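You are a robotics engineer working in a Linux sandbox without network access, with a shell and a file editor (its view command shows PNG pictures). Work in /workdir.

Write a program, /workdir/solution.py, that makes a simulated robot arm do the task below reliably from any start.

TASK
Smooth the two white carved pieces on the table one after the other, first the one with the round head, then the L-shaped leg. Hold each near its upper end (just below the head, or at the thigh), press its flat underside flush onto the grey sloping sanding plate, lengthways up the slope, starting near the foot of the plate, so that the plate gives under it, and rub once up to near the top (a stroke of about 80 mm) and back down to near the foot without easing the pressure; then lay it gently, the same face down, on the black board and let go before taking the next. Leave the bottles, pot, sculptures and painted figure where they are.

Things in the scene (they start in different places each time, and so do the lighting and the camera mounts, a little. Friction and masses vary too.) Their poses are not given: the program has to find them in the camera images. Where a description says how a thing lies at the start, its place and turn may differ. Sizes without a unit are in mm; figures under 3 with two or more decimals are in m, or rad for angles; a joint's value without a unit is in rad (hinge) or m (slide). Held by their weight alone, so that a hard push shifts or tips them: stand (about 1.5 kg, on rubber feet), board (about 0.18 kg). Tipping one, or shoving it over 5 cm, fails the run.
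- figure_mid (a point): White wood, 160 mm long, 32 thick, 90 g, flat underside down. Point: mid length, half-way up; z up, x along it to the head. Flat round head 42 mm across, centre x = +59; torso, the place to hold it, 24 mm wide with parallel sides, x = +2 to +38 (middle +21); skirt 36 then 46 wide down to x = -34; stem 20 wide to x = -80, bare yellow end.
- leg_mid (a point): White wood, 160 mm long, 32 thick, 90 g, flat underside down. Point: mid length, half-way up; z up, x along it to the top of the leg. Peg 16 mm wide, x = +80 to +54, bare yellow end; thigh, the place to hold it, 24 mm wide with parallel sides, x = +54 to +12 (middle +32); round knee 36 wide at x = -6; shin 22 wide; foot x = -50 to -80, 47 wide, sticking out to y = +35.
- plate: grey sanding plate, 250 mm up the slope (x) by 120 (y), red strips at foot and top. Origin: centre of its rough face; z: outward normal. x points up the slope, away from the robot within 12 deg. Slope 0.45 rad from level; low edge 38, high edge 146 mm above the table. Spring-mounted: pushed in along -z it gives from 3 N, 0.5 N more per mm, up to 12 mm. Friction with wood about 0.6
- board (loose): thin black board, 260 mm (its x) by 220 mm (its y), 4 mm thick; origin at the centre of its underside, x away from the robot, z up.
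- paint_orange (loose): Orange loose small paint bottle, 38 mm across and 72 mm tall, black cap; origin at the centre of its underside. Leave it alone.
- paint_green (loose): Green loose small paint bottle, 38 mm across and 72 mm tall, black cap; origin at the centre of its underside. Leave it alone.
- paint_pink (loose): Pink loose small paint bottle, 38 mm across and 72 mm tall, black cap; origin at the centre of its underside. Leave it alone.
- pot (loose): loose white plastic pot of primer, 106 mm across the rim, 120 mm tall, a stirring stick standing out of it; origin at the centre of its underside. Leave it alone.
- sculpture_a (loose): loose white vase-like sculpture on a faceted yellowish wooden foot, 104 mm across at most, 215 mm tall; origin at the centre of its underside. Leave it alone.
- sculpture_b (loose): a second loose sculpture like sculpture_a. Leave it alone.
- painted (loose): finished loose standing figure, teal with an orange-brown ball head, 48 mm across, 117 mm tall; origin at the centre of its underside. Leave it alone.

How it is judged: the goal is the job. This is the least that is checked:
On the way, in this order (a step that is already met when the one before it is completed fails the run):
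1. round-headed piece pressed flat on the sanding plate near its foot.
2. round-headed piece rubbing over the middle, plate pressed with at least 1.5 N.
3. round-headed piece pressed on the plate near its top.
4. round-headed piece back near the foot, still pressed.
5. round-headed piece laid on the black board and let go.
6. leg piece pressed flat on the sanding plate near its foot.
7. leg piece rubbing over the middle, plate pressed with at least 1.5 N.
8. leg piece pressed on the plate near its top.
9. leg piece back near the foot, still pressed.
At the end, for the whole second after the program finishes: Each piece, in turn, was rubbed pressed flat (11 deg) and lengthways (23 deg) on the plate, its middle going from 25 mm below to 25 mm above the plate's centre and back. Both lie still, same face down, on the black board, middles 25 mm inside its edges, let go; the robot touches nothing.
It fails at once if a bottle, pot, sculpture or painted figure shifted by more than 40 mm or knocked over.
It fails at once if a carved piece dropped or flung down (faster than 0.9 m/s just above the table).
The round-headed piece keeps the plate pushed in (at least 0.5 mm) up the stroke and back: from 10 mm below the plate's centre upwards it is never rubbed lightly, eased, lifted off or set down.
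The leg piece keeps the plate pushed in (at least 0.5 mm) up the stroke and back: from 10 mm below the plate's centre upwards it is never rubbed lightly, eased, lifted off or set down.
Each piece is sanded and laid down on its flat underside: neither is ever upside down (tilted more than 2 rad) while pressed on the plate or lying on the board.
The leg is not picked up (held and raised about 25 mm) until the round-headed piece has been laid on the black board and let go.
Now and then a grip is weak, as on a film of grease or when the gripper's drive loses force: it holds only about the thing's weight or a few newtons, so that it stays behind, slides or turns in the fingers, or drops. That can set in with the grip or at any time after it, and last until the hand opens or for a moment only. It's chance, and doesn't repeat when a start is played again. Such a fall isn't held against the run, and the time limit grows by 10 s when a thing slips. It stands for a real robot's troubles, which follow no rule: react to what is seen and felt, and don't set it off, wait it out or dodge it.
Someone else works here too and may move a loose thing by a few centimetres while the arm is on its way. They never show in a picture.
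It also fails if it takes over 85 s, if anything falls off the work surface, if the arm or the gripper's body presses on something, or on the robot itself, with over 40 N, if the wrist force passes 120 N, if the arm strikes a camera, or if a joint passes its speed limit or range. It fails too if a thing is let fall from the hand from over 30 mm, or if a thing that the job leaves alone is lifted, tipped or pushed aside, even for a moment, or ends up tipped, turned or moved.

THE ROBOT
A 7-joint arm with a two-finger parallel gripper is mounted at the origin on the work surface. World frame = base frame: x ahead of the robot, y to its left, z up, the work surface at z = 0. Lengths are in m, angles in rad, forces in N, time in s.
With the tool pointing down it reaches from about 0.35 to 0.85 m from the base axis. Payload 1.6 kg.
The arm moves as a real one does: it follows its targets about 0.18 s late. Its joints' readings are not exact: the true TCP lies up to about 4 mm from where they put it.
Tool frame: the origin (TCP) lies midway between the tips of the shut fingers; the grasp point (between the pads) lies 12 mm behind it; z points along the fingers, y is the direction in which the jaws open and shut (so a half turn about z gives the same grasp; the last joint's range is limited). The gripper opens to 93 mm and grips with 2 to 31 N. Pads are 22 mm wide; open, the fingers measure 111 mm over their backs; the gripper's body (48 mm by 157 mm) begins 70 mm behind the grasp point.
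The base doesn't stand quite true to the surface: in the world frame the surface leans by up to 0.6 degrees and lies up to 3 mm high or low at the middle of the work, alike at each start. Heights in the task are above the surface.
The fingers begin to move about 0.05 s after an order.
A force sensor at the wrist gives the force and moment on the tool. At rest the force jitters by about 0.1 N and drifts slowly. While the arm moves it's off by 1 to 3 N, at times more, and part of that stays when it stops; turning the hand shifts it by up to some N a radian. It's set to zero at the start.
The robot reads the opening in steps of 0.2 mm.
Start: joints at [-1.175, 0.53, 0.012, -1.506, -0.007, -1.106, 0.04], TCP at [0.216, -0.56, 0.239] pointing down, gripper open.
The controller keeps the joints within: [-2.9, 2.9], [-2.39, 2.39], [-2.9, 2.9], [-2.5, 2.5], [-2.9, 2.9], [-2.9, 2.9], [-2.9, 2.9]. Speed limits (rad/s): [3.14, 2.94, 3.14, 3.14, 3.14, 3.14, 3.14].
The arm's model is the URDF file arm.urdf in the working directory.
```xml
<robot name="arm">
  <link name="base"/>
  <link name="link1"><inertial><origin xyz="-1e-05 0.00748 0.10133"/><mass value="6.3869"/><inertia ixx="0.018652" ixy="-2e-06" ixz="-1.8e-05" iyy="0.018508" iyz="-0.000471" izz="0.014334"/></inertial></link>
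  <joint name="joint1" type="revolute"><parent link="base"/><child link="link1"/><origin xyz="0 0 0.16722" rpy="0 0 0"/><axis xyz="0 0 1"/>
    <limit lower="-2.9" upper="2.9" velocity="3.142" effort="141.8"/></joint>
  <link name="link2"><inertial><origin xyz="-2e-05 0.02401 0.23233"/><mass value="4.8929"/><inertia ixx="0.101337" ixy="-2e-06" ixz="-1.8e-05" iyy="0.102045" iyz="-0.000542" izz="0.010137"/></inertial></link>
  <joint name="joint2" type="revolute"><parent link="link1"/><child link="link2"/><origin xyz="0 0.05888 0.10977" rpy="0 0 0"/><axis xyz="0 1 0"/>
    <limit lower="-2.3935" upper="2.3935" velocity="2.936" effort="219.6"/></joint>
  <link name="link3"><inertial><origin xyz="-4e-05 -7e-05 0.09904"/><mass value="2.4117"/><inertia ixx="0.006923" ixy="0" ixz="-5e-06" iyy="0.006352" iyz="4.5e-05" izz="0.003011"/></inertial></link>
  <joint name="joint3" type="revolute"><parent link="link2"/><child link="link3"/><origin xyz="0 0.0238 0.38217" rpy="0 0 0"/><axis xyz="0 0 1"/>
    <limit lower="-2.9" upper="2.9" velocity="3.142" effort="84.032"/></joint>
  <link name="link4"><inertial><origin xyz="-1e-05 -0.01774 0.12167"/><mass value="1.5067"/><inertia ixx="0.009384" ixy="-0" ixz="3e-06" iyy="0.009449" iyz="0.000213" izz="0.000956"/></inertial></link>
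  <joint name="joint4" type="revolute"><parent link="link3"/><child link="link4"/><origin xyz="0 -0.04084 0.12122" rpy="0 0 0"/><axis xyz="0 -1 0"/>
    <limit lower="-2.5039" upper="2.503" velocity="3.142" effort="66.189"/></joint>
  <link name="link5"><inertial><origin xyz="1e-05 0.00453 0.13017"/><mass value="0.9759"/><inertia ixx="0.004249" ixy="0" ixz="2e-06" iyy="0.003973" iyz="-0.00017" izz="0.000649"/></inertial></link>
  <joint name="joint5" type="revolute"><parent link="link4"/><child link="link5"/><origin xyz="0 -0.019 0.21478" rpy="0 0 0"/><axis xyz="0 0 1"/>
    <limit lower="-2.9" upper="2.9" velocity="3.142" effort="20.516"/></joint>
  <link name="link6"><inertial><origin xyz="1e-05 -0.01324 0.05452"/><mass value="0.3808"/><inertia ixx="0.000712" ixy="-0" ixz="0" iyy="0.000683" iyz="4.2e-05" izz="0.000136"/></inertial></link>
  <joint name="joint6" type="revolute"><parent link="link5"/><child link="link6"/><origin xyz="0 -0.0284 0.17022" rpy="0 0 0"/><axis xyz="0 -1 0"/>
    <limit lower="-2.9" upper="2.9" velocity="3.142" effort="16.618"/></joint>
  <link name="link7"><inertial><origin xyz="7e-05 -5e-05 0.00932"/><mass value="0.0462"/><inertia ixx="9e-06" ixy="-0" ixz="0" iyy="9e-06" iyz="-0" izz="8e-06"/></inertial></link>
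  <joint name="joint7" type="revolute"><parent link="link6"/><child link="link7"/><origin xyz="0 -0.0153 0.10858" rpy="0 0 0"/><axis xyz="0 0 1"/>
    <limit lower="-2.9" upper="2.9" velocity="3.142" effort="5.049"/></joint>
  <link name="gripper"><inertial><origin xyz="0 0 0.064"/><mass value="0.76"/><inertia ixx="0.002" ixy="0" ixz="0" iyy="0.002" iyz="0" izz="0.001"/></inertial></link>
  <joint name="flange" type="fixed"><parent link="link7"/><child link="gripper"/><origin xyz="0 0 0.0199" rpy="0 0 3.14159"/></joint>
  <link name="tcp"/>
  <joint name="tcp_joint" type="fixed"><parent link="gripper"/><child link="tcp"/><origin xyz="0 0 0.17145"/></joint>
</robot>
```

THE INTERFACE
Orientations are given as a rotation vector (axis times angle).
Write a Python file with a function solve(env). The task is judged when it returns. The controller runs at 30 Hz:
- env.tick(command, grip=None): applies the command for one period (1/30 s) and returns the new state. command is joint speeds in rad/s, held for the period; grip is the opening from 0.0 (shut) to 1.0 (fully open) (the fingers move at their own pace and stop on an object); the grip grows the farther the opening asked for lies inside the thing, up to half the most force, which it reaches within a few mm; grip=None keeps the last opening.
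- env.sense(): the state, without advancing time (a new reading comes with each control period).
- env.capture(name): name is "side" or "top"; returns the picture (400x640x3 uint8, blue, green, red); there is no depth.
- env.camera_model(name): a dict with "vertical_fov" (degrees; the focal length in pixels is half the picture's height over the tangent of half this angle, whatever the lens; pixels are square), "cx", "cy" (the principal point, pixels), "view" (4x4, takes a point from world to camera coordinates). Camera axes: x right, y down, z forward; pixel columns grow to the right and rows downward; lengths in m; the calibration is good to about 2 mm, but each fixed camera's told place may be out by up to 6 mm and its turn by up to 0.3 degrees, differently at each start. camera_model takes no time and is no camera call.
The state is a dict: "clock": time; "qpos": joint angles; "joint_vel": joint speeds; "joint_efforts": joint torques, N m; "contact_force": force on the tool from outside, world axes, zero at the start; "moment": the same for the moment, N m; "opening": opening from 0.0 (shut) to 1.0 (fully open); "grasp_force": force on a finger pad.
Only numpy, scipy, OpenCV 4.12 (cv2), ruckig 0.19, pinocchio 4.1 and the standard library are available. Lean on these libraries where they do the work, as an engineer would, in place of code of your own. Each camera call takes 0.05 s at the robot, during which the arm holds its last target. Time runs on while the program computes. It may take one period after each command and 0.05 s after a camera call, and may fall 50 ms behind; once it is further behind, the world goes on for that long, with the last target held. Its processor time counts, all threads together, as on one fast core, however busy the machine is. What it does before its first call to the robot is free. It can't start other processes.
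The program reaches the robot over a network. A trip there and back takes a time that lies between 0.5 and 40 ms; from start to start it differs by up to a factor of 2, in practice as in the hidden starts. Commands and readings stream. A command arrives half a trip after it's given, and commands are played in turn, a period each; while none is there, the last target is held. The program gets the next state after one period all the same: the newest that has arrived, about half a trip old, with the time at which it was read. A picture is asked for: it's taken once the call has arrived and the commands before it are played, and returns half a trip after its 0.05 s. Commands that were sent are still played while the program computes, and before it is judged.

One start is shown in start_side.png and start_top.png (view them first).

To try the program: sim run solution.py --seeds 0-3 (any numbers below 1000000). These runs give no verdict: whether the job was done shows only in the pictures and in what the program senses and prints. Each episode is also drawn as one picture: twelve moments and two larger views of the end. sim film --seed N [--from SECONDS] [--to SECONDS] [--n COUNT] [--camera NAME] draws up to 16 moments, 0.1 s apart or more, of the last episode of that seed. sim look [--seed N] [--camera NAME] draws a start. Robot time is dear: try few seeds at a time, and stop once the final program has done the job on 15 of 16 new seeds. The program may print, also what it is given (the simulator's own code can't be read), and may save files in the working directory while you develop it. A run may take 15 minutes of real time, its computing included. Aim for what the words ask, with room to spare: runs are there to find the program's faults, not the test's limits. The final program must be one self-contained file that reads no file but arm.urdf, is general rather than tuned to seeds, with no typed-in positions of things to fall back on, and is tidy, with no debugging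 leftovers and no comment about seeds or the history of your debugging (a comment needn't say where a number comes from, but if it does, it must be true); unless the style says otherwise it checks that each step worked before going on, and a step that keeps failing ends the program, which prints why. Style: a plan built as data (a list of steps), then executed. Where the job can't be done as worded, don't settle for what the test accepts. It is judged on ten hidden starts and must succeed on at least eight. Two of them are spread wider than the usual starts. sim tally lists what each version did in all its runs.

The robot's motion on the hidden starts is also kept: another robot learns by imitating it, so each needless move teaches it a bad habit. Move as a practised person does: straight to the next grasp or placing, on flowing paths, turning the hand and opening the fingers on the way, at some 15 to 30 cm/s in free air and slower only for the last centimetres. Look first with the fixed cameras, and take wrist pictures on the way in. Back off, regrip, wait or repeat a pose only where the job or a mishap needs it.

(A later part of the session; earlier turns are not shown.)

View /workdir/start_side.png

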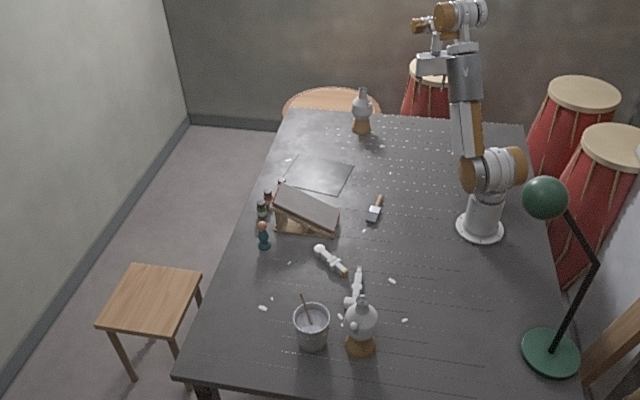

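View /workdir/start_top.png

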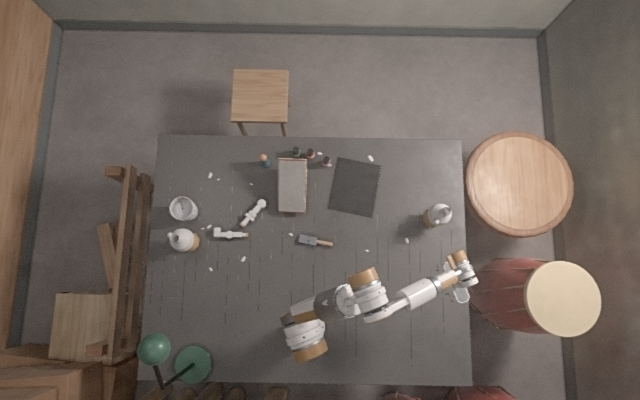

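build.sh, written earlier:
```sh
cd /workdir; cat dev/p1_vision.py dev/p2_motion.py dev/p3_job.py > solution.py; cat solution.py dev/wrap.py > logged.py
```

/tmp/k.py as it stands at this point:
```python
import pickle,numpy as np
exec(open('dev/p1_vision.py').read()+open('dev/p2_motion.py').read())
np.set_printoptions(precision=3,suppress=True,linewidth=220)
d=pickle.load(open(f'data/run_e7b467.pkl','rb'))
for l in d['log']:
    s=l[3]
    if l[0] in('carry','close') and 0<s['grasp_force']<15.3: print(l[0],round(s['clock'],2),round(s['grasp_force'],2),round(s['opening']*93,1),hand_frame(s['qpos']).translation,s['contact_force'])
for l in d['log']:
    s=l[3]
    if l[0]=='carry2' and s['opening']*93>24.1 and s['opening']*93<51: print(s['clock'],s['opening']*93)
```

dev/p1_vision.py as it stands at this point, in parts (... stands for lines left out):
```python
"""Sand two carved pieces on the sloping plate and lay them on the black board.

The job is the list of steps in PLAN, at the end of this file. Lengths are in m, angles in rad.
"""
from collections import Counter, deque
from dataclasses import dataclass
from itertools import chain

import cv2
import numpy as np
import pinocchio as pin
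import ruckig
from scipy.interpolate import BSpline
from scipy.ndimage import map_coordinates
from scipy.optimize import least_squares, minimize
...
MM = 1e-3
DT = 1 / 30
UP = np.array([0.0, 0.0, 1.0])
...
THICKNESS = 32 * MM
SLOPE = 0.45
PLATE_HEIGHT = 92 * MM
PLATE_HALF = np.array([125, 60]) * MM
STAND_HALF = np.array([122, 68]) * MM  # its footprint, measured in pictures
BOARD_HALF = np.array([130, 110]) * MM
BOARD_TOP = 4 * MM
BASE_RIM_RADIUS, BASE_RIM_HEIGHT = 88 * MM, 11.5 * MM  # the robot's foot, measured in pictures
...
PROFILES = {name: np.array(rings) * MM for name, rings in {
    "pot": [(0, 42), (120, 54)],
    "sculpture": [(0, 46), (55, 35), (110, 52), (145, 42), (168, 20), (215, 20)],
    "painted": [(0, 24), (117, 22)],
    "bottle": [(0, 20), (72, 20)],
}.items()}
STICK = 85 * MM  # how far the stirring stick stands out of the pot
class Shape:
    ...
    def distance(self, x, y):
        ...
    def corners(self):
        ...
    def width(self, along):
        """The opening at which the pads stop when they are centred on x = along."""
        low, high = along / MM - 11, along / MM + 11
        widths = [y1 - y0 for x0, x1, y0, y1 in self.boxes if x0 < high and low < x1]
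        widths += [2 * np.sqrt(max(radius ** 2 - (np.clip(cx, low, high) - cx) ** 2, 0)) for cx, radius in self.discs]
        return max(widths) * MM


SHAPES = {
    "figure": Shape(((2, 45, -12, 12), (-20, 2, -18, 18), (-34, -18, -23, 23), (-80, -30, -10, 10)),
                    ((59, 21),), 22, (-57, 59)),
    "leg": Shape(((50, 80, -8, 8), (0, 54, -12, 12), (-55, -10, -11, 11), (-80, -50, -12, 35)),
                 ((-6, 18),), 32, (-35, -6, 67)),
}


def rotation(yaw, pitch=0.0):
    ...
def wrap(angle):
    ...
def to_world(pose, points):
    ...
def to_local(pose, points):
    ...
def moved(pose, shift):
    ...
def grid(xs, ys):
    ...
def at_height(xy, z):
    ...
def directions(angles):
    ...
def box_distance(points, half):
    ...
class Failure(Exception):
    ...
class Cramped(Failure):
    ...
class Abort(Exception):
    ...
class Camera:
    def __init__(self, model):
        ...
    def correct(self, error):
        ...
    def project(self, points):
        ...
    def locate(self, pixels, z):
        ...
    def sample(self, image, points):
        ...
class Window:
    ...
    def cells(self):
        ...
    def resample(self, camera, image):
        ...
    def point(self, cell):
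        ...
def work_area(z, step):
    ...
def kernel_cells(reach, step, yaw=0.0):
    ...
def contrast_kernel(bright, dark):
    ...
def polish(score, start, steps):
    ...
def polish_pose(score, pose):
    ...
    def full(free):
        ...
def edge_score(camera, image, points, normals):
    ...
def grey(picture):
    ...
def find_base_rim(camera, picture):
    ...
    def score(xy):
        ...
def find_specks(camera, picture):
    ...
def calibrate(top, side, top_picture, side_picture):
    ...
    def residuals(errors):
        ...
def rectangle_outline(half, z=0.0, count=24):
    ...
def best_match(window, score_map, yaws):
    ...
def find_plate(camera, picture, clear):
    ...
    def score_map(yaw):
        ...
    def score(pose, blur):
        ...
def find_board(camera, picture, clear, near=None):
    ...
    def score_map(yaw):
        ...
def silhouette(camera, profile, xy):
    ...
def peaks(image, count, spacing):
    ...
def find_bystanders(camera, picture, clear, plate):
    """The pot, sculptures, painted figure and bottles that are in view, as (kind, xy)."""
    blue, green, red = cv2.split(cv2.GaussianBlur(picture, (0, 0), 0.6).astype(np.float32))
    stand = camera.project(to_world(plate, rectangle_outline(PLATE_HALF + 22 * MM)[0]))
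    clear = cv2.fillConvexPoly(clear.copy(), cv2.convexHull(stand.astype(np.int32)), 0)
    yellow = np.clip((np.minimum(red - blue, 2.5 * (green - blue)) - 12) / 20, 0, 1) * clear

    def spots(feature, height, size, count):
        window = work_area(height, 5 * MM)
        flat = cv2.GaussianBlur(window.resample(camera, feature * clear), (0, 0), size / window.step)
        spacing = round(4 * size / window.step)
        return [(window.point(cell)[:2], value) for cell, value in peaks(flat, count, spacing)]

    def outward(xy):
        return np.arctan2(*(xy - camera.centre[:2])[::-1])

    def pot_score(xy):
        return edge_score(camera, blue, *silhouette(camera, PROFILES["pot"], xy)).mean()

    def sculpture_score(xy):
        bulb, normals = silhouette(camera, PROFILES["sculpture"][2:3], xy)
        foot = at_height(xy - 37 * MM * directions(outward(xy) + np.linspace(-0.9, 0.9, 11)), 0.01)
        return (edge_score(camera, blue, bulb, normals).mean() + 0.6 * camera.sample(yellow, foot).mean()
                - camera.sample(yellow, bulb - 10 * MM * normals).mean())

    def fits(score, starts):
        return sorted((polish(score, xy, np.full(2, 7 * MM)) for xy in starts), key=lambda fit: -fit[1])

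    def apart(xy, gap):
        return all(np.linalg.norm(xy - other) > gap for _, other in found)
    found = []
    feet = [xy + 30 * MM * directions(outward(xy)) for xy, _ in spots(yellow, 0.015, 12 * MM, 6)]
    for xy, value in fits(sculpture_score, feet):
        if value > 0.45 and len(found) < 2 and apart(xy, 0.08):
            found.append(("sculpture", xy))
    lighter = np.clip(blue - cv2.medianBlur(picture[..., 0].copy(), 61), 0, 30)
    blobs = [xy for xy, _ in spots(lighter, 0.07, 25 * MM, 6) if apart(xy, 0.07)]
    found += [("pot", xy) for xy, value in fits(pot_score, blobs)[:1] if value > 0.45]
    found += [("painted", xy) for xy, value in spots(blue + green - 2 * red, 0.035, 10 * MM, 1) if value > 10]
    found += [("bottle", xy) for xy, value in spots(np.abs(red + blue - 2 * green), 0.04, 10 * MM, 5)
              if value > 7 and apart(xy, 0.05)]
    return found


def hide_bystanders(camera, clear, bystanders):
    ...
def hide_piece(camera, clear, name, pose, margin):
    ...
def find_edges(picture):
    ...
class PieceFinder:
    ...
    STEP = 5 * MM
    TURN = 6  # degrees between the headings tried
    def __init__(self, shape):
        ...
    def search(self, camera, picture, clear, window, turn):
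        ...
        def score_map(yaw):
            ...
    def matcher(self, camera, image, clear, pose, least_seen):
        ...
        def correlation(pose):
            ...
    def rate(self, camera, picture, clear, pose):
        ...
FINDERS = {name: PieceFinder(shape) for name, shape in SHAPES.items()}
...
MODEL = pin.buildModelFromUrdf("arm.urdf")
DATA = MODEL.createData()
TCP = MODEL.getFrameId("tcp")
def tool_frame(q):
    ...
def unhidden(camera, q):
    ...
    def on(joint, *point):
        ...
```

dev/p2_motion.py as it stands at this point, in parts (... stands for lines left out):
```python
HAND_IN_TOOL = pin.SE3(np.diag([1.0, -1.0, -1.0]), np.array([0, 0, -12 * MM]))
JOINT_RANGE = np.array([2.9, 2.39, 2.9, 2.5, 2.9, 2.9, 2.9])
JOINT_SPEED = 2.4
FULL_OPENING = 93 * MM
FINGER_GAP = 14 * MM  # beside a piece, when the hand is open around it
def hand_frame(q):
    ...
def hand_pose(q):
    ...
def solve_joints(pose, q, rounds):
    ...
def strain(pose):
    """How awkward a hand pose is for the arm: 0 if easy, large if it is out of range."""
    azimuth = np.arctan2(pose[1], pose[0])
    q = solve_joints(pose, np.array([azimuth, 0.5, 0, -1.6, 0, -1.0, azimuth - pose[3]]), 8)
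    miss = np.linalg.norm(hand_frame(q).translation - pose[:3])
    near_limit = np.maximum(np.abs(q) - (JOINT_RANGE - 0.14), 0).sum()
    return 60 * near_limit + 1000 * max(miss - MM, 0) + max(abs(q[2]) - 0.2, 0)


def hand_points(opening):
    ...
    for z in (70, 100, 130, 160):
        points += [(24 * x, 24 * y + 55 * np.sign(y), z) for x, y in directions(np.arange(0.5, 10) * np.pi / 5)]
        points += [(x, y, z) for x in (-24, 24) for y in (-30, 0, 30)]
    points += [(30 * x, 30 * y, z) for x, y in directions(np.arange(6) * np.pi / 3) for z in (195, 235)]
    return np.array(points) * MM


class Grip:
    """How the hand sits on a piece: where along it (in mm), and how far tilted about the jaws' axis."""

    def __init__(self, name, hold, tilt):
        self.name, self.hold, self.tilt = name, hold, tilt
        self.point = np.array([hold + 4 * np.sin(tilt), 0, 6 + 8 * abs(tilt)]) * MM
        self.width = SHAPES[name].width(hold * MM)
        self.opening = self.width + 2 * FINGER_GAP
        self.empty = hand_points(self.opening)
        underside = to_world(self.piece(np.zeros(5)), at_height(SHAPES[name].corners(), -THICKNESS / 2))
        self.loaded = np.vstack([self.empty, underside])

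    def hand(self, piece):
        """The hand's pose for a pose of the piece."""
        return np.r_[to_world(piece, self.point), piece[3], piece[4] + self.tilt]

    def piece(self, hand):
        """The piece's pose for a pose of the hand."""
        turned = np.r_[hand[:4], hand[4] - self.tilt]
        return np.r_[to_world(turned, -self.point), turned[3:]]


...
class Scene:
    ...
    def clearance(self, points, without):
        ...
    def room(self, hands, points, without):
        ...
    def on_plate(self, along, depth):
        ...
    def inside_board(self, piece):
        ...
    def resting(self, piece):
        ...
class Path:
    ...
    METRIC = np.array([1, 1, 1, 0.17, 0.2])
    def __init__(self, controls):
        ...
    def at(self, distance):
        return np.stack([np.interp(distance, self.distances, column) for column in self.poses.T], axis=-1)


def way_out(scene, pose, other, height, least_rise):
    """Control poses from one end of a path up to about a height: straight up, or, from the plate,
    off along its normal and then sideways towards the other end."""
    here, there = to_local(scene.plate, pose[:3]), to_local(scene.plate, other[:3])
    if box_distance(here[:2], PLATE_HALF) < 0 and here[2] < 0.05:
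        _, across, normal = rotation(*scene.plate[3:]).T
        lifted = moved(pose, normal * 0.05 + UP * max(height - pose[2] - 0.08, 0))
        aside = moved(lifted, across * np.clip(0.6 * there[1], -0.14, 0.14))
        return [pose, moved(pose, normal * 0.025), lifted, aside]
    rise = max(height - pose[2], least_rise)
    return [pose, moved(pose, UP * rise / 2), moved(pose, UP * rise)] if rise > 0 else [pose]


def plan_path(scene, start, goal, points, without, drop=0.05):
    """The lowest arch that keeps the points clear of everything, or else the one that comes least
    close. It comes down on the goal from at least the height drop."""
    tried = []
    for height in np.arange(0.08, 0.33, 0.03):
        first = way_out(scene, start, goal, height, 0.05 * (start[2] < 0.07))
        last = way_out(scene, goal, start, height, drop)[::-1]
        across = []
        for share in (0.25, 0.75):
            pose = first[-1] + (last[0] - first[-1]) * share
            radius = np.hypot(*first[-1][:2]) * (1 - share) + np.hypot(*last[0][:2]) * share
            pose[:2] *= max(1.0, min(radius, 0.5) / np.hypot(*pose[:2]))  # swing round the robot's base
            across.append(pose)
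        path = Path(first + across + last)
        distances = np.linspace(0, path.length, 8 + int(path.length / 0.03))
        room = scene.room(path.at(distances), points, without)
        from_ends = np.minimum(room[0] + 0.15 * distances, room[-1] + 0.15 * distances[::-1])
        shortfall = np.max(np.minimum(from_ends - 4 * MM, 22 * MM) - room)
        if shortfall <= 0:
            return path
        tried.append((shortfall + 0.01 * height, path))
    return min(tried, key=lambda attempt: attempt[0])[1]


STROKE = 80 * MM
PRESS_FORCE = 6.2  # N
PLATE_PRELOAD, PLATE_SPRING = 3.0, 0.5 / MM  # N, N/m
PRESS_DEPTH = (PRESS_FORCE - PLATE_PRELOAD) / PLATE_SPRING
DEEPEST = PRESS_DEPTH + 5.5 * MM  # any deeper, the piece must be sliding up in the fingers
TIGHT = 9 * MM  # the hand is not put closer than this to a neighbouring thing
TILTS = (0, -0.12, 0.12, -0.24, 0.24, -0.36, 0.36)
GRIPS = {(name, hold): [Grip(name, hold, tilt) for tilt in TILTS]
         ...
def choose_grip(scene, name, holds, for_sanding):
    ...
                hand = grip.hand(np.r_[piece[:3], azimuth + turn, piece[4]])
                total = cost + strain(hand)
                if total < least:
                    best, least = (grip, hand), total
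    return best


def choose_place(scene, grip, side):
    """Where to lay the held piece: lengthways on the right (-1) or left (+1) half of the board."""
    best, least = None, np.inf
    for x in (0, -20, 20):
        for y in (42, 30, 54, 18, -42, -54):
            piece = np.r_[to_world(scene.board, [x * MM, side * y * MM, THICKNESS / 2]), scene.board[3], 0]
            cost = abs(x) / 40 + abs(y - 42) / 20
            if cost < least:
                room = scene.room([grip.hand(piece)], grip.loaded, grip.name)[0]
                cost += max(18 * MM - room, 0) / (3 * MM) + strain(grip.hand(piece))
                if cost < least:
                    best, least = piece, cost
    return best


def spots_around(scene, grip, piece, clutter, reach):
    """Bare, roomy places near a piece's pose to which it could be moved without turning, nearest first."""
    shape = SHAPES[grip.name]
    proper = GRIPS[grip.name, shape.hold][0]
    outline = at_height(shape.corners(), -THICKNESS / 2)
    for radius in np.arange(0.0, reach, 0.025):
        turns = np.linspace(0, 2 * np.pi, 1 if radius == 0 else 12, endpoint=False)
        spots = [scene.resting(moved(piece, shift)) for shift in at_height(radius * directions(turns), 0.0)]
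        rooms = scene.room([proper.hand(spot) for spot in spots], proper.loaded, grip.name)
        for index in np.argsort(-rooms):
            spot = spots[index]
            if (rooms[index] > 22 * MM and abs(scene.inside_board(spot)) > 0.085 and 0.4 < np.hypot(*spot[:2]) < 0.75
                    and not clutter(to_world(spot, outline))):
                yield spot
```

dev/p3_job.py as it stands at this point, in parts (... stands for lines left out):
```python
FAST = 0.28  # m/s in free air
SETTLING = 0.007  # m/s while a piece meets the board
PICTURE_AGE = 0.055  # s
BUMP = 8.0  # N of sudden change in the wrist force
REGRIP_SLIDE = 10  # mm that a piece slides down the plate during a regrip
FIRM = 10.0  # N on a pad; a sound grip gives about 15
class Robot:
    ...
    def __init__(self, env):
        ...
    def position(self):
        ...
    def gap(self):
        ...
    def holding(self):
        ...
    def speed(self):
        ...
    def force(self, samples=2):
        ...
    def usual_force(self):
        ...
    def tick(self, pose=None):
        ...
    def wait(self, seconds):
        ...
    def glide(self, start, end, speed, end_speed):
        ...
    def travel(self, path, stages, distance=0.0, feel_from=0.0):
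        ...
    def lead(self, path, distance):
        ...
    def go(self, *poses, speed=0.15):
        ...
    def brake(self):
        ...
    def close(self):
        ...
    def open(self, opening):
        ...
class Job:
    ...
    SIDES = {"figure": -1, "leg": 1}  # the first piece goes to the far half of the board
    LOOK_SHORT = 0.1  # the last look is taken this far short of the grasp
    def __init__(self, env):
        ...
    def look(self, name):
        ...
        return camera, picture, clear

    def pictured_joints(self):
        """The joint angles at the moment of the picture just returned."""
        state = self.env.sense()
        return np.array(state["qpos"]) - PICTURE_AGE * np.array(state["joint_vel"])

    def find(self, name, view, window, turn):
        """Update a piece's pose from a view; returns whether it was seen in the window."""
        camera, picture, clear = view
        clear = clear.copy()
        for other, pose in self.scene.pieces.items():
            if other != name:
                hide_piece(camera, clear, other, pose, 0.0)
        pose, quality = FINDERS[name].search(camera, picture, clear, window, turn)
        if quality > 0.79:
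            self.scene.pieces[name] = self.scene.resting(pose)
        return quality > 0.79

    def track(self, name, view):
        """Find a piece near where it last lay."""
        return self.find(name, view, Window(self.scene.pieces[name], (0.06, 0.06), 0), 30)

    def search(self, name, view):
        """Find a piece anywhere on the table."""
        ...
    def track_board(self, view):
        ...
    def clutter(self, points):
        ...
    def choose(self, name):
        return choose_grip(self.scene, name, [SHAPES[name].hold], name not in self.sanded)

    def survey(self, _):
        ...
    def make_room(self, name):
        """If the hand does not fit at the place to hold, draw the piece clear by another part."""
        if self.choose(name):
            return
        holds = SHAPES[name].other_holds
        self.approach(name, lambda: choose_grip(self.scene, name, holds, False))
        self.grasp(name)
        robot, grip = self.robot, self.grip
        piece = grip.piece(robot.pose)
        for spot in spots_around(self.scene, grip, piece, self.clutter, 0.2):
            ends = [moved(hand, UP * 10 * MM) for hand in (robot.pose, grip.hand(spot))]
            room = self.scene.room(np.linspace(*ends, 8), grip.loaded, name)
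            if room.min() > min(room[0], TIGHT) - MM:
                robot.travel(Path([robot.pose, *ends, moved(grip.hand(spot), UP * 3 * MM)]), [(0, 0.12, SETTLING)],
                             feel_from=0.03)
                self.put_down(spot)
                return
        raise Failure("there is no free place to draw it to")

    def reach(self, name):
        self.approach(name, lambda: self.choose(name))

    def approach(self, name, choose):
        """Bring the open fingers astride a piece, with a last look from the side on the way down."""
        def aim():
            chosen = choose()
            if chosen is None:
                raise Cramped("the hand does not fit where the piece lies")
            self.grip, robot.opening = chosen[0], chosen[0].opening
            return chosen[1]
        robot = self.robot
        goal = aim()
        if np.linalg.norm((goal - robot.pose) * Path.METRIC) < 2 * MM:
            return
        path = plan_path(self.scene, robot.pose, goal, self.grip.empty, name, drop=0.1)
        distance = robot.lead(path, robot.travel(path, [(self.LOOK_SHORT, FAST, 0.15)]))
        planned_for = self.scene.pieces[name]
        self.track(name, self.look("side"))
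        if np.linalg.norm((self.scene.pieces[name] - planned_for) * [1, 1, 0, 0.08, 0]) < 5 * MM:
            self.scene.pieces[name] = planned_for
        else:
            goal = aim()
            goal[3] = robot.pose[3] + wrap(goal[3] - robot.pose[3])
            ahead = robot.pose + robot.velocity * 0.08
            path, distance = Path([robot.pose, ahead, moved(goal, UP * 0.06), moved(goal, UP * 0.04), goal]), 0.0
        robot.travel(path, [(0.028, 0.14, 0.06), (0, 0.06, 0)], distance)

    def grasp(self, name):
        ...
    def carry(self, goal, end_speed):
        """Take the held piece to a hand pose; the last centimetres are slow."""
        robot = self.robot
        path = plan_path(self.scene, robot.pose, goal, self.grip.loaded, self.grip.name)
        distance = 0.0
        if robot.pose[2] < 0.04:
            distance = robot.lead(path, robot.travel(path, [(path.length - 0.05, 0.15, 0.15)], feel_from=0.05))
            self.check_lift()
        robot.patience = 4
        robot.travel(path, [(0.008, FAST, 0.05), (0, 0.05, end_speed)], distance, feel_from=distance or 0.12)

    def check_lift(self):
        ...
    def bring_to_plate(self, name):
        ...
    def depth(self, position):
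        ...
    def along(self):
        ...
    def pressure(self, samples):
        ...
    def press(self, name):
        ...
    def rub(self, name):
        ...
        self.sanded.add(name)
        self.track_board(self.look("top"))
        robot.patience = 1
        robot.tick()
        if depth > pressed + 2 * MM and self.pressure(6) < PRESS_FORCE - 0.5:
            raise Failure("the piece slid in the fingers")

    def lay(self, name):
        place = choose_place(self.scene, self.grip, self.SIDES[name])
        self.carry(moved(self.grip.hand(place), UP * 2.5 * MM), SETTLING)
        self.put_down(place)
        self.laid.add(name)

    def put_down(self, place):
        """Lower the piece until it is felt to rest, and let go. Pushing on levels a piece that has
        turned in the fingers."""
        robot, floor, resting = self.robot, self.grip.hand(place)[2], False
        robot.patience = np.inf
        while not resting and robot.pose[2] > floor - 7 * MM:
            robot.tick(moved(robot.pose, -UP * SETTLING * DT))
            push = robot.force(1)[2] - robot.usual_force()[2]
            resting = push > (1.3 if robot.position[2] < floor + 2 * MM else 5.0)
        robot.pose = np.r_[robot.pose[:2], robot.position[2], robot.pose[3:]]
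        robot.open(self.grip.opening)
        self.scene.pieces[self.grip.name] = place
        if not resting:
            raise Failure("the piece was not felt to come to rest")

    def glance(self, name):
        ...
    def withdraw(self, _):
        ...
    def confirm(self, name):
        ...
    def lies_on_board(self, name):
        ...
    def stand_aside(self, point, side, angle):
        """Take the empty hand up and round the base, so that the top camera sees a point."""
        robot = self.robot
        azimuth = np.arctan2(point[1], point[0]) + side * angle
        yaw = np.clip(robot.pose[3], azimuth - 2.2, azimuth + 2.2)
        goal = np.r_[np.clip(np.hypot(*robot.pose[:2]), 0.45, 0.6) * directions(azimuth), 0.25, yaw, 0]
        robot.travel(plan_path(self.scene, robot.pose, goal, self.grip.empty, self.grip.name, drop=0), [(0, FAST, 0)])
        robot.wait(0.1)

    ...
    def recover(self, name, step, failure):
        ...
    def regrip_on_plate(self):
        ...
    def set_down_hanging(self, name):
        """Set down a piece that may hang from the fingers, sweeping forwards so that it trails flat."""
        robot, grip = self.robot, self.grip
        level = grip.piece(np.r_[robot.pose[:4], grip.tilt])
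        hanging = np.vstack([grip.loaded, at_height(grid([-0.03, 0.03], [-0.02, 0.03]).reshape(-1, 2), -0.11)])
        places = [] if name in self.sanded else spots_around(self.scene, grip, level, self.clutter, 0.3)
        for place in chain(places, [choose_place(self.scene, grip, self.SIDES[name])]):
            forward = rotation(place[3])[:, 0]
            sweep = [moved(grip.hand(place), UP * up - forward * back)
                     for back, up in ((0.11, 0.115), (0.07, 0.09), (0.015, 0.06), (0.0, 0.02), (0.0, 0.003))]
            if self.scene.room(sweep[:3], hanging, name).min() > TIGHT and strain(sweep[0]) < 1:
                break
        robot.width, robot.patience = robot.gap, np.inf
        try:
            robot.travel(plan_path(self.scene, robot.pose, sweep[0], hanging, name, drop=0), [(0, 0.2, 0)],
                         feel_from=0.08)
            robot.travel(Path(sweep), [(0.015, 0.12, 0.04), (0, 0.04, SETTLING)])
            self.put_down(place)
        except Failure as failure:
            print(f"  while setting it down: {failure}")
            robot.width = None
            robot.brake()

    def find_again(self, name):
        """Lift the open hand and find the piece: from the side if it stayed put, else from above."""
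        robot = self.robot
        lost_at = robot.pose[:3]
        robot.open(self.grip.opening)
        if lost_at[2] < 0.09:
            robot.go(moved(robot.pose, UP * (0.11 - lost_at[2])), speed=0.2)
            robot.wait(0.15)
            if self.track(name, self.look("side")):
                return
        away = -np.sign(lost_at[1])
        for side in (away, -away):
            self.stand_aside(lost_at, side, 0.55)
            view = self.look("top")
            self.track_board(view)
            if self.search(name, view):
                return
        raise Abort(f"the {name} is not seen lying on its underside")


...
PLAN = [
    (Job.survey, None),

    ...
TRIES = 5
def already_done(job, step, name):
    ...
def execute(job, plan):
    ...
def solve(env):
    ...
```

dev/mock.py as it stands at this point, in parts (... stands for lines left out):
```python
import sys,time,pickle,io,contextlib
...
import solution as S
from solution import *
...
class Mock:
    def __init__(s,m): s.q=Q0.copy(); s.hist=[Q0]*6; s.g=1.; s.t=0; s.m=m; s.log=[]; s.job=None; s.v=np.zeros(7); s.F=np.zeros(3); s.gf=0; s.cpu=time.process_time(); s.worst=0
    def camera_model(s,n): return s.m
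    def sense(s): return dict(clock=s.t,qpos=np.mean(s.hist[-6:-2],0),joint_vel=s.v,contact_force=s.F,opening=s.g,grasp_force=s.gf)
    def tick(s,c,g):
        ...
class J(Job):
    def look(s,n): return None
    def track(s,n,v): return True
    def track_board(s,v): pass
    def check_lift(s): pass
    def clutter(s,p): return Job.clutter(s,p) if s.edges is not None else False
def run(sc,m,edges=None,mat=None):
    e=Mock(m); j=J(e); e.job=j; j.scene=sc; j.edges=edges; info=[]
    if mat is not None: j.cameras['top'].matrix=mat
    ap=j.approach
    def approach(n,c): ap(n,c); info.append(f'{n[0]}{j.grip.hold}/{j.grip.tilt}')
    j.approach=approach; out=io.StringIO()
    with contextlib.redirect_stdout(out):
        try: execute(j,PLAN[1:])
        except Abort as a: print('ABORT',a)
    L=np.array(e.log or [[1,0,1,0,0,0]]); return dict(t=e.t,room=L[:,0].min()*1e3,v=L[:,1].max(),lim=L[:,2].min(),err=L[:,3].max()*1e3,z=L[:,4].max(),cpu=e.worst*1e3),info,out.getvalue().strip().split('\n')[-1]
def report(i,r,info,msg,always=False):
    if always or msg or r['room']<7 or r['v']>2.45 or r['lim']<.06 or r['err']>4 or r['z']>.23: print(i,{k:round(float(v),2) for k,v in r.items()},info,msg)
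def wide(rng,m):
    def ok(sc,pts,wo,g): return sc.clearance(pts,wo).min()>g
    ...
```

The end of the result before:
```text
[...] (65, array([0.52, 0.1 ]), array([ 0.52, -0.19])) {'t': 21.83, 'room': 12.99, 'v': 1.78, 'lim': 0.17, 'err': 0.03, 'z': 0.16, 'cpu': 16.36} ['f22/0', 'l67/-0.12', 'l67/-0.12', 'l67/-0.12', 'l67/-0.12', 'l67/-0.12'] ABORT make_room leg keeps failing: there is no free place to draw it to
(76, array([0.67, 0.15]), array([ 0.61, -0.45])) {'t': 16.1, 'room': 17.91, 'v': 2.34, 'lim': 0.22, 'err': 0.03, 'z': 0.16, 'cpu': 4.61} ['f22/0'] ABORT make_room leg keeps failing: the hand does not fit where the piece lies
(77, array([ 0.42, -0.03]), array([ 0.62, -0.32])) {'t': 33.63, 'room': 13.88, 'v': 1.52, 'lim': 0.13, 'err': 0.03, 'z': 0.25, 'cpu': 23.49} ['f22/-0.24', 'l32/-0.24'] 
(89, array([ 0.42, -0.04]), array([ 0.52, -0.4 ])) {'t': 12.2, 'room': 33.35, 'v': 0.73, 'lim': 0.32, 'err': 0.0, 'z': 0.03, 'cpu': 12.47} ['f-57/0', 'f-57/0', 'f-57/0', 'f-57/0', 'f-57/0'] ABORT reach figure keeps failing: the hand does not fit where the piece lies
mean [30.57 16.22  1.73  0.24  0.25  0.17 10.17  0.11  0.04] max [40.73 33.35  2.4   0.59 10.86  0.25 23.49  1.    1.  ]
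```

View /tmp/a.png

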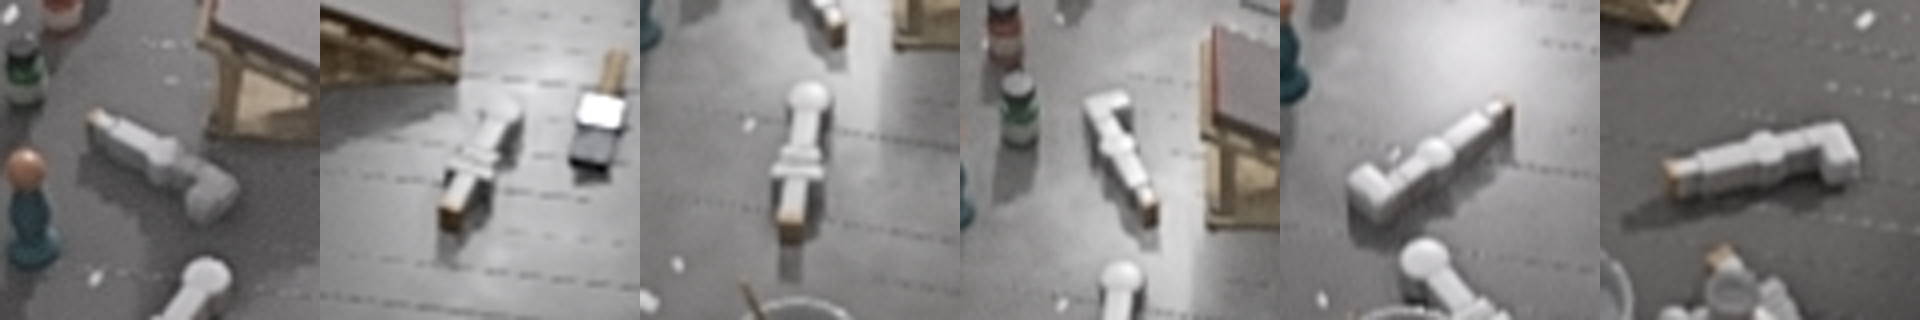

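```bash
cd /workdir; cat > dev/ed.py <<'E'
class F:
    def __init__(s,p): s.p='/workdir/dev/'+p; s.s=open(s.p).read()
    def rep(s,a,b):
        assert a in s.s,a
        s.s=s.s.replace(a,b)
    def between(s,a,b,new):
        i=s.s.index(a); j=s.s.index(b,i) if b else len(s.s); s.s=s.s[:i]+new+s.s[j:]
    def save(s): open(s.p,'w').write(s.s)
E
python3 - <<'E'
import sys; sys.path.insert(0,'dev')
from ed import F
f=F('p1_vision.py')
f.rep("1) if value > 10]","1) if value > 5]"); f.rep("22, (-57, 59))","22, (-62, 59))")
f.rep("from dataclasses import dataclass\n","from dataclasses import dataclass, replace\n")
f.save()
f=F('p2_motion.py')
f.between("class Grip:","    def hand(",'''class Grip:
    """How the hand takes a piece: where along it (in mm), how far tilted about the jaws' axis, and
    how far to one side of it. Closing from one side slides the piece over to the hand's middle."""

    def __init__(self, name, hold, tilt, aside=0.0):
        self.name, self.hold, self.tilt, self.aside = name, hold, tilt, aside
        self.point = np.array([hold + 4 * np.sin(tilt), 0, 6 + 8 * abs(tilt)]) * MM
        self.width = SHAPES[name].width(hold * MM)
        self.opening = self.width + 2 * FINGER_GAP
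        self.first_opening = self.opening + 1.6 * abs(aside)
        self.empty, self.reaching = hand_points(self.opening), hand_points(self.first_opening)
        self.underside = to_world(self.piece(np.zeros(5)), at_height(SHAPES[name].corners(), -THICKNESS / 2))
        self.loaded = np.vstack([self.empty, self.underside])
        self.awkwardness = 4 * abs(tilt) + 60 * abs(aside)

''')
f.rep('''        return np.stack([np.interp(distance, self.distances, column) for column in self.poses.T], axis=-1)
''','''        return np.stack([np.interp(distance, self.distances, column) for column in self.poses.T], axis=-1)

    def pace(self, q):
        """Stretch the distances wherever a joint, starting from q, would have to turn fast."""
        marks = np.linspace(0, self.length, 4 + int(self.length / 0.03))
        joints = [q]
        for pose in self.at(marks[1:]):
            joints.append(solve_joints(pose, joints[-1], 2))
        stretch = np.abs(np.diff(joints, axis=0)).max(axis=1) * 0.15 / np.diff(marks)
        stretch = np.interp(self.distances[1:], (marks[1:] + marks[:-1]) / 2, np.maximum(stretch, 1.0))
        self.distances = np.r_[0, np.cumsum(np.diff(self.distances) * stretch)]
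        self.length = self.distances[-1]
        return self
''')
f.between("TILTS = ","def choose_place",'''

def grips(name, holds, most_tilt):
    """Ways to take a piece at the given places, the plainest first."""
    ways = [Grip(name, hold, 0.12 * tilt, aside * MM) for hold in holds for aside in (0, -12, 12, -24, 24)
            for tilt in range(-most_tilt, most_tilt + 1)]
    return sorted((grip for grip in ways if grip.first_opening < FULL_OPENING), key=lambda grip: grip.awkwardness)


PROPER_GRIPS = {name: grips(name, [shape.hold], 3) for name, shape in SHAPES.items()}
OTHER_GRIPS = {name: grips(name, shape.other_holds, 6) for name, shape in SHAPES.items()}


def choose_grip(scene, choices, for_sanding):
    """The grip and hand pose that best clear the neighbours and suit the arm, or None if none does."""
    name, best, least = choices[0].name, None, 7.0
    piece = scene.pieces[name]
    azimuth = np.arctan2(piece[1], piece[0])
    for grip in choices:
        if grip.awkwardness >= least:
            break
        hand = moved(grip.hand(piece), grip.aside * rotation(piece[3])[:, 1])
        room = scene.room([hand, moved(hand, UP * 0.03)], grip.reaching, name).min()
        if room < TIGHT or (grip.aside and scene.room([hand], grip.underside, name)[0] < TIGHT):
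            continue
        cost = grip.awkwardness + max(18 * MM - room, 0) / (4 * MM)
        if for_sanding and cost < least:
            cost += strain(grip.hand(scene.on_plate(-STROKE / 2, -0.03)))
        for turn in wrap(piece[3] - azimuth) + np.array([0, -2, 2]) * np.pi:
            if abs(turn) < np.pi + 0.1 and cost < least:
                turned = np.r_[hand[:3], azimuth + turn, hand[4]]
                total = cost + strain(turned)
                if total < least:
                    best, least = (grip, turned), total
    return best


''')
f.rep("JOINT_RANGE - 0.14), 0).sum()\n    return 60 * near_limit","JOINT_RANGE - 0.12), 0).sum()\n    return 90 * near_limit")
f.between("def spots_around",None,'''def spots_around(scene, name, piece, clutter):
    """Bare places near a pose, nearest first, where a piece could lie and be taken up properly."""
    plain, outline = PROPER_GRIPS[name][0], at_height(SHAPES[name].corners(), -THICKNESS / 2)
    for radius in np.arange(0.0, 0.35, 0.025):
        turns = np.linspace(0, 2 * np.pi, 1 if radius == 0 else 16, endpoint=False)
        spots = [scene.resting(moved(piece, shift)) for shift in at_height(radius * directions(turns), 0.0)]
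        rooms = scene.room([plain.hand(spot) for spot in spots], plain.loaded, name)
        for room, spot in sorted(zip(rooms, spots), key=lambda pair: -pair[0]):
            if (room > 22 * MM and abs(scene.inside_board(spot)) > 0.085 and 0.4 < np.hypot(*spot[:2]) < 0.75
                    and not clutter(to_world(spot, outline))
                    and choose_grip(replace(scene, pieces={**scene.pieces, name: spot}), PROPER_GRIPS[name], True)):
                yield spot
''')
f.save()
f=F('p3_job.py')
f.rep("choose_grip(self.scene, name, [SHAPES[name].hold], name not in self.sanded)","choose_grip(self.scene, PROPER_GRIPS[name], name not in self.sanded)\n\n    def route(self, goal, points, drop=0.05):\n        return plan_path(self.scene, self.robot.pose, goal, points, self.grip.name, drop).pace(self.robot.q)")
f.rep("without, drop=0.05)","without, drop)") if 0 else None
f.between("        holds = SHAPES[name].other_holds","    def reach(",'''        self.approach(name, lambda: choose_grip(self.scene, OTHER_GRIPS[name], False))
        self.grasp(name)
        for spot in spots_around(self.scene, name, self.grip.piece(self.robot.pose), self.clutter):
            hand = self.grip.hand(spot)
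            if self.scene.room([hand], self.grip.loaded, name)[0] > 1.5 * TIGHT and strain(hand) < 2:
                self.place(spot)
                return
        raise Abort(f"there is no free place to move the {name} to")

''')
f.rep("chosen[0], chosen[0].opening","chosen[0], chosen[0].first_opening")
f.rep("plan_path(self.scene, robot.pose, goal, self.grip.empty, name, drop=0.1)","self.route(goal, self.grip.reaching, drop=0.1)")
f.rep("plan_path(self.scene, robot.pose, goal, self.grip.loaded, self.grip.name)","self.route(goal, self.grip.loaded)")
f.rep("plan_path(self.scene, robot.pose, goal, self.grip.empty, self.grip.name, drop=0)","self.route(goal, self.grip.empty, drop=0)")
f.rep("plan_path(self.scene, robot.pose, sweep[0], hanging, name, drop=0), [(0, 0.2, 0)],\n                         feel_from=0.08)","self.route(sweep[0], hanging, drop=0), [(0, 0.2, 0)], feel_from=0.08)")
f.rep("spots_around(self.scene, grip, level, self.clutter, 0.3)","spots_around(self.scene, name, level, self.clutter)")
f.between("    def lay(","    def put_down",'''    def lay(self, name):
        self.place(choose_place(self.scene, self.grip, self.SIDES[name]))
        self.laid.add(name)

    def place(self, place):
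        self.carry(moved(self.grip.hand(place), UP * 2.5 * MM), SETTLING)
        self.put_down(place)

''')
f.rep("def find(self, name, view, window, turn):","def find(self, name, view, window, turn, least):"); f.rep("quality > 0.79","quality > least")
f.rep("def track(self, name, view):","def track(self, name, view, least=0.79):"); f.rep("(0.06, 0.06), 0), 30)","(0.06, 0.06), 0), 30, least)"); f.rep("0), 180)","0), 180, 0.79)")
f.rep('''        self.track(name, self.look("side"))
''','''        self.track(name, self.look("side"), least=0.58)  # glare and shadows lower the match from the side
''')
f.save()
f=F('p2_motion.py'); f.rep("without, drop=0.05)","without, drop)"); f.save()
f=F('mock.py'); f.rep("def track(s,n,v)","def track(s,n,v,least=0)"); f.rep("{j.grip.tilt}","{j.grip.tilt:.2f}/{j.grip.aside*1e3:.0f}"); f.rep("r['z']>.23","r['z']>.29 or len(info)>2"); f.save()
E
sh dev/build.sh; export OMP_NUM_THREADS=1; python3 dev/offline.py | tail -7; (python3 dev/mock.py real > /tmp/r.txt & python3 dev/mock.py wide 0 100 > /tmp/w.txt & python3 dev/mock.py wide 100 200 > /tmp/w2.txt; wait); cat /tmp/r.txt /tmp/w.txt /tmp/w2.txt
```

```text
60 [-0.9  -0.54] {'sculpture': 2, 'pot': 1, 'painted': 1, 'bottle': 3} [-1.    0.55]
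70 [ 1.52 -1.03] {'sculpture': 2, 'pot': 1, 'painted': 1, 'bottle': 3} [-1 -1]
74 [ 0.99 -3.52] {'sculpture': 2, 'pot': 1, 'painted': 1, 'bottle': 3} [1.58 0.67]
83 [-0.39 -0.8 ] {'sculpture': 2, 'pot': 1, 'painted': 1, 'bottle': 2} [ 1.12 -1.  ]
[-0.48 -0.37] [0.82 1.36] [2.45 3.52]
[ 0.44 -0.15 -0.2   0.38 -0.43 -0.25  0.39  0.1   0.36  0.08]
[ 0.69  0.12  0.2   0.65 -0.19  0.25  0.66  0.49  0.68  0.53]
7 {'t': 30.47, 'room': 16.92, 'v': 1.94, 'lim': 0.05, 'err': 0.02, 'z': 0.16, 'cpu': 11.8} ['f22/0.00/0', 'l32/0.00/0'] 
13 {'t': 33.07, 'room': 9.52, 'v': 1.81, 'lim': 0.11, 'err': 0.04, 'z': 0.16, 'cpu': 29.34} ['f22/0.24/0', 'l-35/0.24/0', 'l32/0.00/0'] 
52 {'t': 31.3, 'room': 16.9, 'v': 1.92, 'lim': 0.05, 'err': 0.02, 'z': 0.16, 'cpu': 11.29} ['f22/-0.12/0', 'l32/0.00/0'] 
54 {'t': 0.0, 'room': 1000.0, 'v': 0.0, 'lim': 1.0, 'err': 0.0, 'z': 0.0, 'cpu': 0.0} [] ABORT make_room figure keeps failing: the hand does not fit where the piece lies
61 {'t': 35.5, 'room': 15.49, 'v': 1.67, 'lim': 0.48, 'err': 0.01, 'z': 0.16, 'cpu': 15.66} ['f22/0.00/0', 'l-35/0.00/0', 'l32/0.00/0'] 
70 {'t': 35.2, 'room': 15.04, 'v': 1.81, 'lim': 0.11, 'err': 0.01, 'z': 0.22, 'cpu': 41.66} ['f22/-0.12/0', 'l-6/0.12/-12', 'l32/-0.12/0'] 
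74 {'t': 35.83, 'room': 15.78, 'v': 1.66, 'lim': 0.11, 'err': 0.02, 'z': 0.19, 'cpu': 23.05} ['f22/-0.12/12', 'l-35/0.00/0', 'l32/0.00/0'] 
81 {'t': 38.63, 'room': 15.9, 'v': 1.88, 'lim': 0.13, 'err': 0.01, 'z': 0.16, 'cpu': 42.99} ['f22/0.00/0', 'l-35/-0.12/24', 'l32/0.00/0'] 
mean [30.34 27.66  1.68  0.25  0.01  0.17 14.67  0.06  0.01] max [  38.63 1000.      1.97    1.      0.05    0.25   42.99    1.      1.  ]
(7, array([ 0.47, -0.14]), array([ 0.37, -0.46])) {'t': 36.8, 'room': 16.91, 'v': 1.65, 'lim': 0.15, 'err': 0.03, 'z': 0.16, 'cpu': 15.8} ['f-62/0.00/0', 'f22/-0.12/0', 'l32/-0.12/0'] 
(13, array([0.53, 0.01]), array([ 0.58, -0.31])) {'t': 34.0, 'room': 16.86, 'v': 1.89, 'lim': 0.18, 'err': 0.02, 'z': 0.16, 'cpu': 16.43} ['f-62/0.00/0', 'f22/0.00/0', 'l32/0.00/0'] 
(27, array([0.41, 0.09]), array([ 0.48, -0.28])) {'t': 31.1, 'room': 16.56, 'v': 1.91, 'lim': 0.05, 'err': 0.04, 'z': 0.22, 'cpu': 21.14} ['f22/-0.24/0', 'l32/-0.12/0'] 
(44, array([ 0.44, -0.1 ]), array([ 0.69, -0.42])) {'t': 32.63, 'room': 16.81, 'v': 1.83, 'lim': 0.11, 'err': 4.59, 'z': 0.22, 'cpu': 18.59} ['f22/-0.24/0', 'l32/-0.12/0'] 
(48, array([ 0.51, -0.03]), array([ 0.47, -0.33])) {'t': 35.97, 'room': 15.81, 'v': 1.83, 'lim': 0.13, 'err': 0.02, 'z': 0.16, 'cpu': 23.09} ['f22/0.00/0', 'l-35/0.12/0', 'l32/0.00/0'] 
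(51, array([0.42, 0.11]), array([ 0.49, -0.2 ])) {'t': 38.73, 'room': 15.99, 'v': 1.9, 'lim': 0.06, 'err': 0.02, 'z': 0.22, 'cpu': 29.94} ['f22/-0.12/0', 'l-35/0.00/-24', 'l32/-0.12/0'] 
(53, array([0.4 , 0.05]), array([ 0.68, -0.44])) {'t': 37.9, 'room': -10.0, 'v': 1.78, 'lim': 0.1, 'err': 0.01, 'z': 0.25, 'cpu': 33.83} ['f22/-0.36/24', 'l-35/0.00/-12', 'l32/-0.24/0'] 
(57, array([0.51, 0.08]), array([ 0.56, -0.31])) {'t': 34.83, 'room': 12.7, 'v': 1.5, 'lim': 0.17, 'err': 0.01, 'z': 0.16, 'cpu': 24.69} ['f22/0.00/0', 'l67/-0.12/0', 'l32/0.00/0'] 
(65, array([0.52, 0.1 ]), array([ 0.52, -0.19])) {'t': 36.57, 'room': 12.99, 'v': 1.87, 'lim': 0.17, 'err': 0.03, 'z': 0.23, 'cpu': 21.57} ['f22/0.00/0', 'l67/-0.12/0', 'l32/0.00/0'] 
(74, array([0.66, 0.08]), array([ 0.64, -0.22])) {'t': 35.37, 'room': 15.78, 'v': 1.66, 'lim': 0.14, 'err': 0.03, 'z': 0.17, 'cpu': 14.24} ['f22/-0.12/0', 'l-35/0.00/0', 'l32/0.00/0'] 
(91, array([0.42, 0.13]), array([ 0.5 , -0.39])) {'t': 34.07, 'room': 16.9, 'v': 1.92, 'lim': 0.03, 'err': 10.68, 'z': 0.22, 'cpu': 16.14} ['f22/-0.12/0', 'l32/0.00/0'] 
mean [31.23 15.84  1.67  0.24  0.17  0.17 13.47  0.08  0.  ] max [38.73 16.98  2.    0.59 10.68  0.25 40.22  1.    0.  ]
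(100, array([0.68, 0.01]), array([ 0.37, -0.17])) {'t': 34.67, 'room': 12.96, 'v': 1.84, 'lim': 0.32, 'err': 0.01, 'z': 0.16, 'cpu': 18.38} ['f22/0.00/0', 'l-35/0.00/0', 'l32/0.00/0'] 
(104, array([0.68, 0.05]), array([ 0.4 , -0.35])) {'t': 34.3, 'room': 12.83, 'v': 1.9, 'lim': 0.22, 'err': 0.01, 'z': 0.16, 'cpu': 34.1} ['f22/0.00/0', 'l-35/0.48/0', 'l32/0.00/0'] 
(112, array([0.65, 0.06]), array([ 0.43, -0.44])) {'t': 37.73, 'room': 16.8, 'v': 1.26, 'lim': 0.34, 'err': 0.0, 'z': 0.16, 'cpu': 11.52} ['f-62/0.00/0', 'f22/0.00/0', 'l32/0.00/0'] 
(118, array([0.71, 0.13]), array([ 0.43, -0.31])) {'t': 34.8, 'room': 16.49, 'v': 0.92, 'lim': 0.39, 'err': 0.0, 'z': 0.16, 'cpu': 12.88} ['f-62/0.00/0', 'f22/0.00/0', 'l32/0.00/0'] 
(122, array([0.45, 0.09]), array([ 0.64, -0.38])) {'t': 31.67, 'room': 16.58, 'v': 1.87, 'lim': 0.06, 'err': 0.02, 'z': 0.16, 'cpu': 9.62} ['f22/0.00/0', 'l32/0.00/0'] 
(151, array([ 0.56, -0.07]), array([ 0.59, -0.32])) {'t': 41.1, 'room': 15.99, 'v': 1.93, 'lim': 0.15, 'err': 0.03, 'z': 0.22, 'cpu': 24.72} ['f-62/0.00/0', 'f22/0.00/0', 'l-35/0.12/0', 'l32/0.00/0'] 
(157, array([ 0.66, -0.19]), array([ 0.39, -0.31])) {'t': 34.83, 'room': 15.86, 'v': 1.85, 'lim': 0.28, 'err': 0.01, 'z': 0.16, 'cpu': 20.44} ['f-62/0.36/0', 'f22/0.00/0', 'l32/0.00/0'] 
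(168, array([0.45, 0.11]), array([ 0.49, -0.2 ])) {'t': 30.97, 'room': 14.96, 'v': 1.93, 'lim': 0.04, 'err': 0.02, 'z': 0.22, 'cpu': 32.48} ['f22/0.00/0', 'l32/0.00/-24'] 
(198, array([0.68, 0.01]), array([ 0.38, -0.34])) {'t': 39.17, 'room': 15.76, 'v': 1.89, 'lim': 0.08, 'err': 0.04, 'z': 0.19, 'cpu': 20.33} ['f-62/0.00/0', 'f22/0.00/0', 'l32/0.00/0'] 
mean [31.21 15.68  1.67  0.24  0.01  0.17 14.4   0.07  0.  ] max [41.1  16.98  1.95  0.57  0.05  0.25 40.69  1.    0.  ]
```

```bash
cd /workdir; python3 - <<'E'
import sys; sys.path.insert(0,'dev')
from ed import F
f=F('p2_motion.py')
f.rep('''        lifted = moved(pose, normal * 0.05 + UP * max(height - pose[2] - 0.08, 0))
''','''        off = moved(pose, normal * 0.02)
        lifted = moved(off, UP * max(height - pose[2] - 0.045, 0.035))
''').__class__
f.rep("return [pose, moved(pose, normal * 0.025), lifted, aside]","return [pose, off, lifted, aside]")
f.save()
E
sh dev/build.sh; cat > /tmp/q.py <<'E'
import sys; sys.path.insert(0,'/workdir/dev')
from mock import *
pl,bd,by,pc,edges,m,mat=pickle.load(open(f'/workdir/data/scene54.pkl','rb')); sc=Scene(pl,bd,by,pc); print(pl*1e3,pc['figure']*1e3,[(k,xy*1e3) for k,xy in by])
out=[]
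for hold in (-68,-62,22,59):
  for t in np.arange(-9,10)*.12:
    for a in (0,-12,12,-24,24):
        g=Grip('figure',hold,t,a*MM); p=pc['figure']; hand=moved(g.hand(p),g.aside*rotation(p[3])[:,1])
        if g.first_opening<.093: out.append((round(sc.room([hand,moved(hand,UP*.03)],g.reaching,'figure').min()*1e3),round(sc.room([hand],g.underside,'figure')[0]*1e3),hold,round(float(t),2),a,round(float(strain(hand)),1)))
print(*sorted(out)[::-1][:14],sep='\n')
for s in (53,91,44):
    sc=wide(np.random.default_rng(s),m); print(sc); e=Mock(m); j=J(e); e.job=j; j.scene=sc; execute(j,PLAN[1:]); L=np.array(e.log); i=L[:,0].argmin(); print(s,i/30,L[i],hand_pose(e.hist[i+2]),j.grip.name,L[:,2].min(),L[:,3].max(),e.hist[L[:,2].argmin()+2])
E
python3 /tmp/q.py
```

```text
[470.69 101.25  92.    29.78 450.  ] [ 651.93  168.59   16.   1342.34    0.  ] [('sculpture', array([402.27, 577.78])), ('sculpture', array([ 489.88, -614.81])), ('pot', array([584.71, 540.46])), ('painted', array([710., 175.])), ('bottle', array([ 725., -125.])), ('bottle', array([780., -55.])), ('bottle', array([765.,  75.]))]
(5, 14, 59, -0.24, 12, 0.0)
(5, 7, 59, -0.12, -12, 0.0)
(4, 17, 59, -0.12, 0, 0.0)
(4, 17, 59, -0.24, 0, 0.0)
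(4, 14, 59, -0.36, 12, 0.0)
(4, 7, 59, -0.24, -12, 0.0)
(3, 17, 59, -0.36, 0, 0.0)
(3, 14, 59, -0.12, 12, 0.0)
(3, 14, 59, -0.48, 12, 0.0)
(3, 14, 59, -0.6, 12, 0.1)
(3, 7, 59, -0.36, -12, 0.0)
(2, 17, 59, -0.48, 0, 0.0)
(2, 17, 59, -0.6, 0, 0.1)
(2, 14, 59, -0.72, 12, 0.1)
Scene(plate=array([ 0.4 ,  0.05,  0.09, -0.07,  0.45]), board=array([ 0.68, -0.44,  0.  ,  0.12,  0.  ]), bystanders=[('sculpture', array([0.43, 0.58])), ('pot', array([0.61, 0.62])), ('sculpture', array([ 0.47, -0.62])), ('painted', array([0.75, 0.23]))], pieces={'figure': array([0.4 , 0.44, 0.02, 2.49, 0.  ]), 'leg': array([0.6 , 0.1 , 0.02, 1.92, 0.  ])})
53 35.166666666666664 [-0.01  0.04  1.06  0.    0.03  0.01] [ 0.7  -0.39  0.03  0.12 -0.24] leg 0.13905250790076895 8.10095695691813e-06 [ 0.37  0.36 -0.15 -2.36 -0.05 -0.22  0.36]
Scene(plate=array([ 0.42,  0.13,  0.09, -0.05,  0.45]), board=array([ 0.5 , -0.39,  0.  ,  0.34,  0.  ]), bystanders=[('sculpture', array([0.4 , 0.52])), ('pot', array([0.54, 0.62])), ('sculpture', array([ 0.53, -0.59])), ('painted', array([0.73, 0.16]))], pieces={'figure': array([0.55, 0.32, 0.02, 3.14, 0.  ]), 'leg': array([0.49, 0.46, 0.02, 0.61, 0.  ])})
91 17.7 [0.02 0.33 1.18 0.   0.   0.45] [ 0.54 -0.42  0.06  0.34 -0.12] leg 0.051270138402970566 2.2267244502385042e-05 [ 0.11  0.27 -0.09 -2.45  0.    0.    0.06]
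Scene(plate=array([ 0.44, -0.1 ,  0.09, -0.04,  0.45]), board=array([ 0.69, -0.42,  0.  ,  0.25,  0.  ]), bystanders=[('sculpture', array([0.35, 0.53])), ('pot', array([0.57, 0.6 ])), ('sculpture', array([ 0.56, -0.61])), ('painted', array([0.78, 0.27]))], pieces={'figure': array([0.61, 0.07, 0.02, 1.87, 0.  ]), 'leg': array([ 0.68,  0.32,  0.02, -1.9 ,  0.  ])})
44 15.933333333333334 [0.02 0.53 0.9  0.   0.   0.57] [ 0.7  -0.46  0.05  0.25 -0.24] leg 0.12048178719483804 0.0045932081343319844 [-0.36  0.34  0.16 -2.38  0.03 -0.1  -0.21]
```

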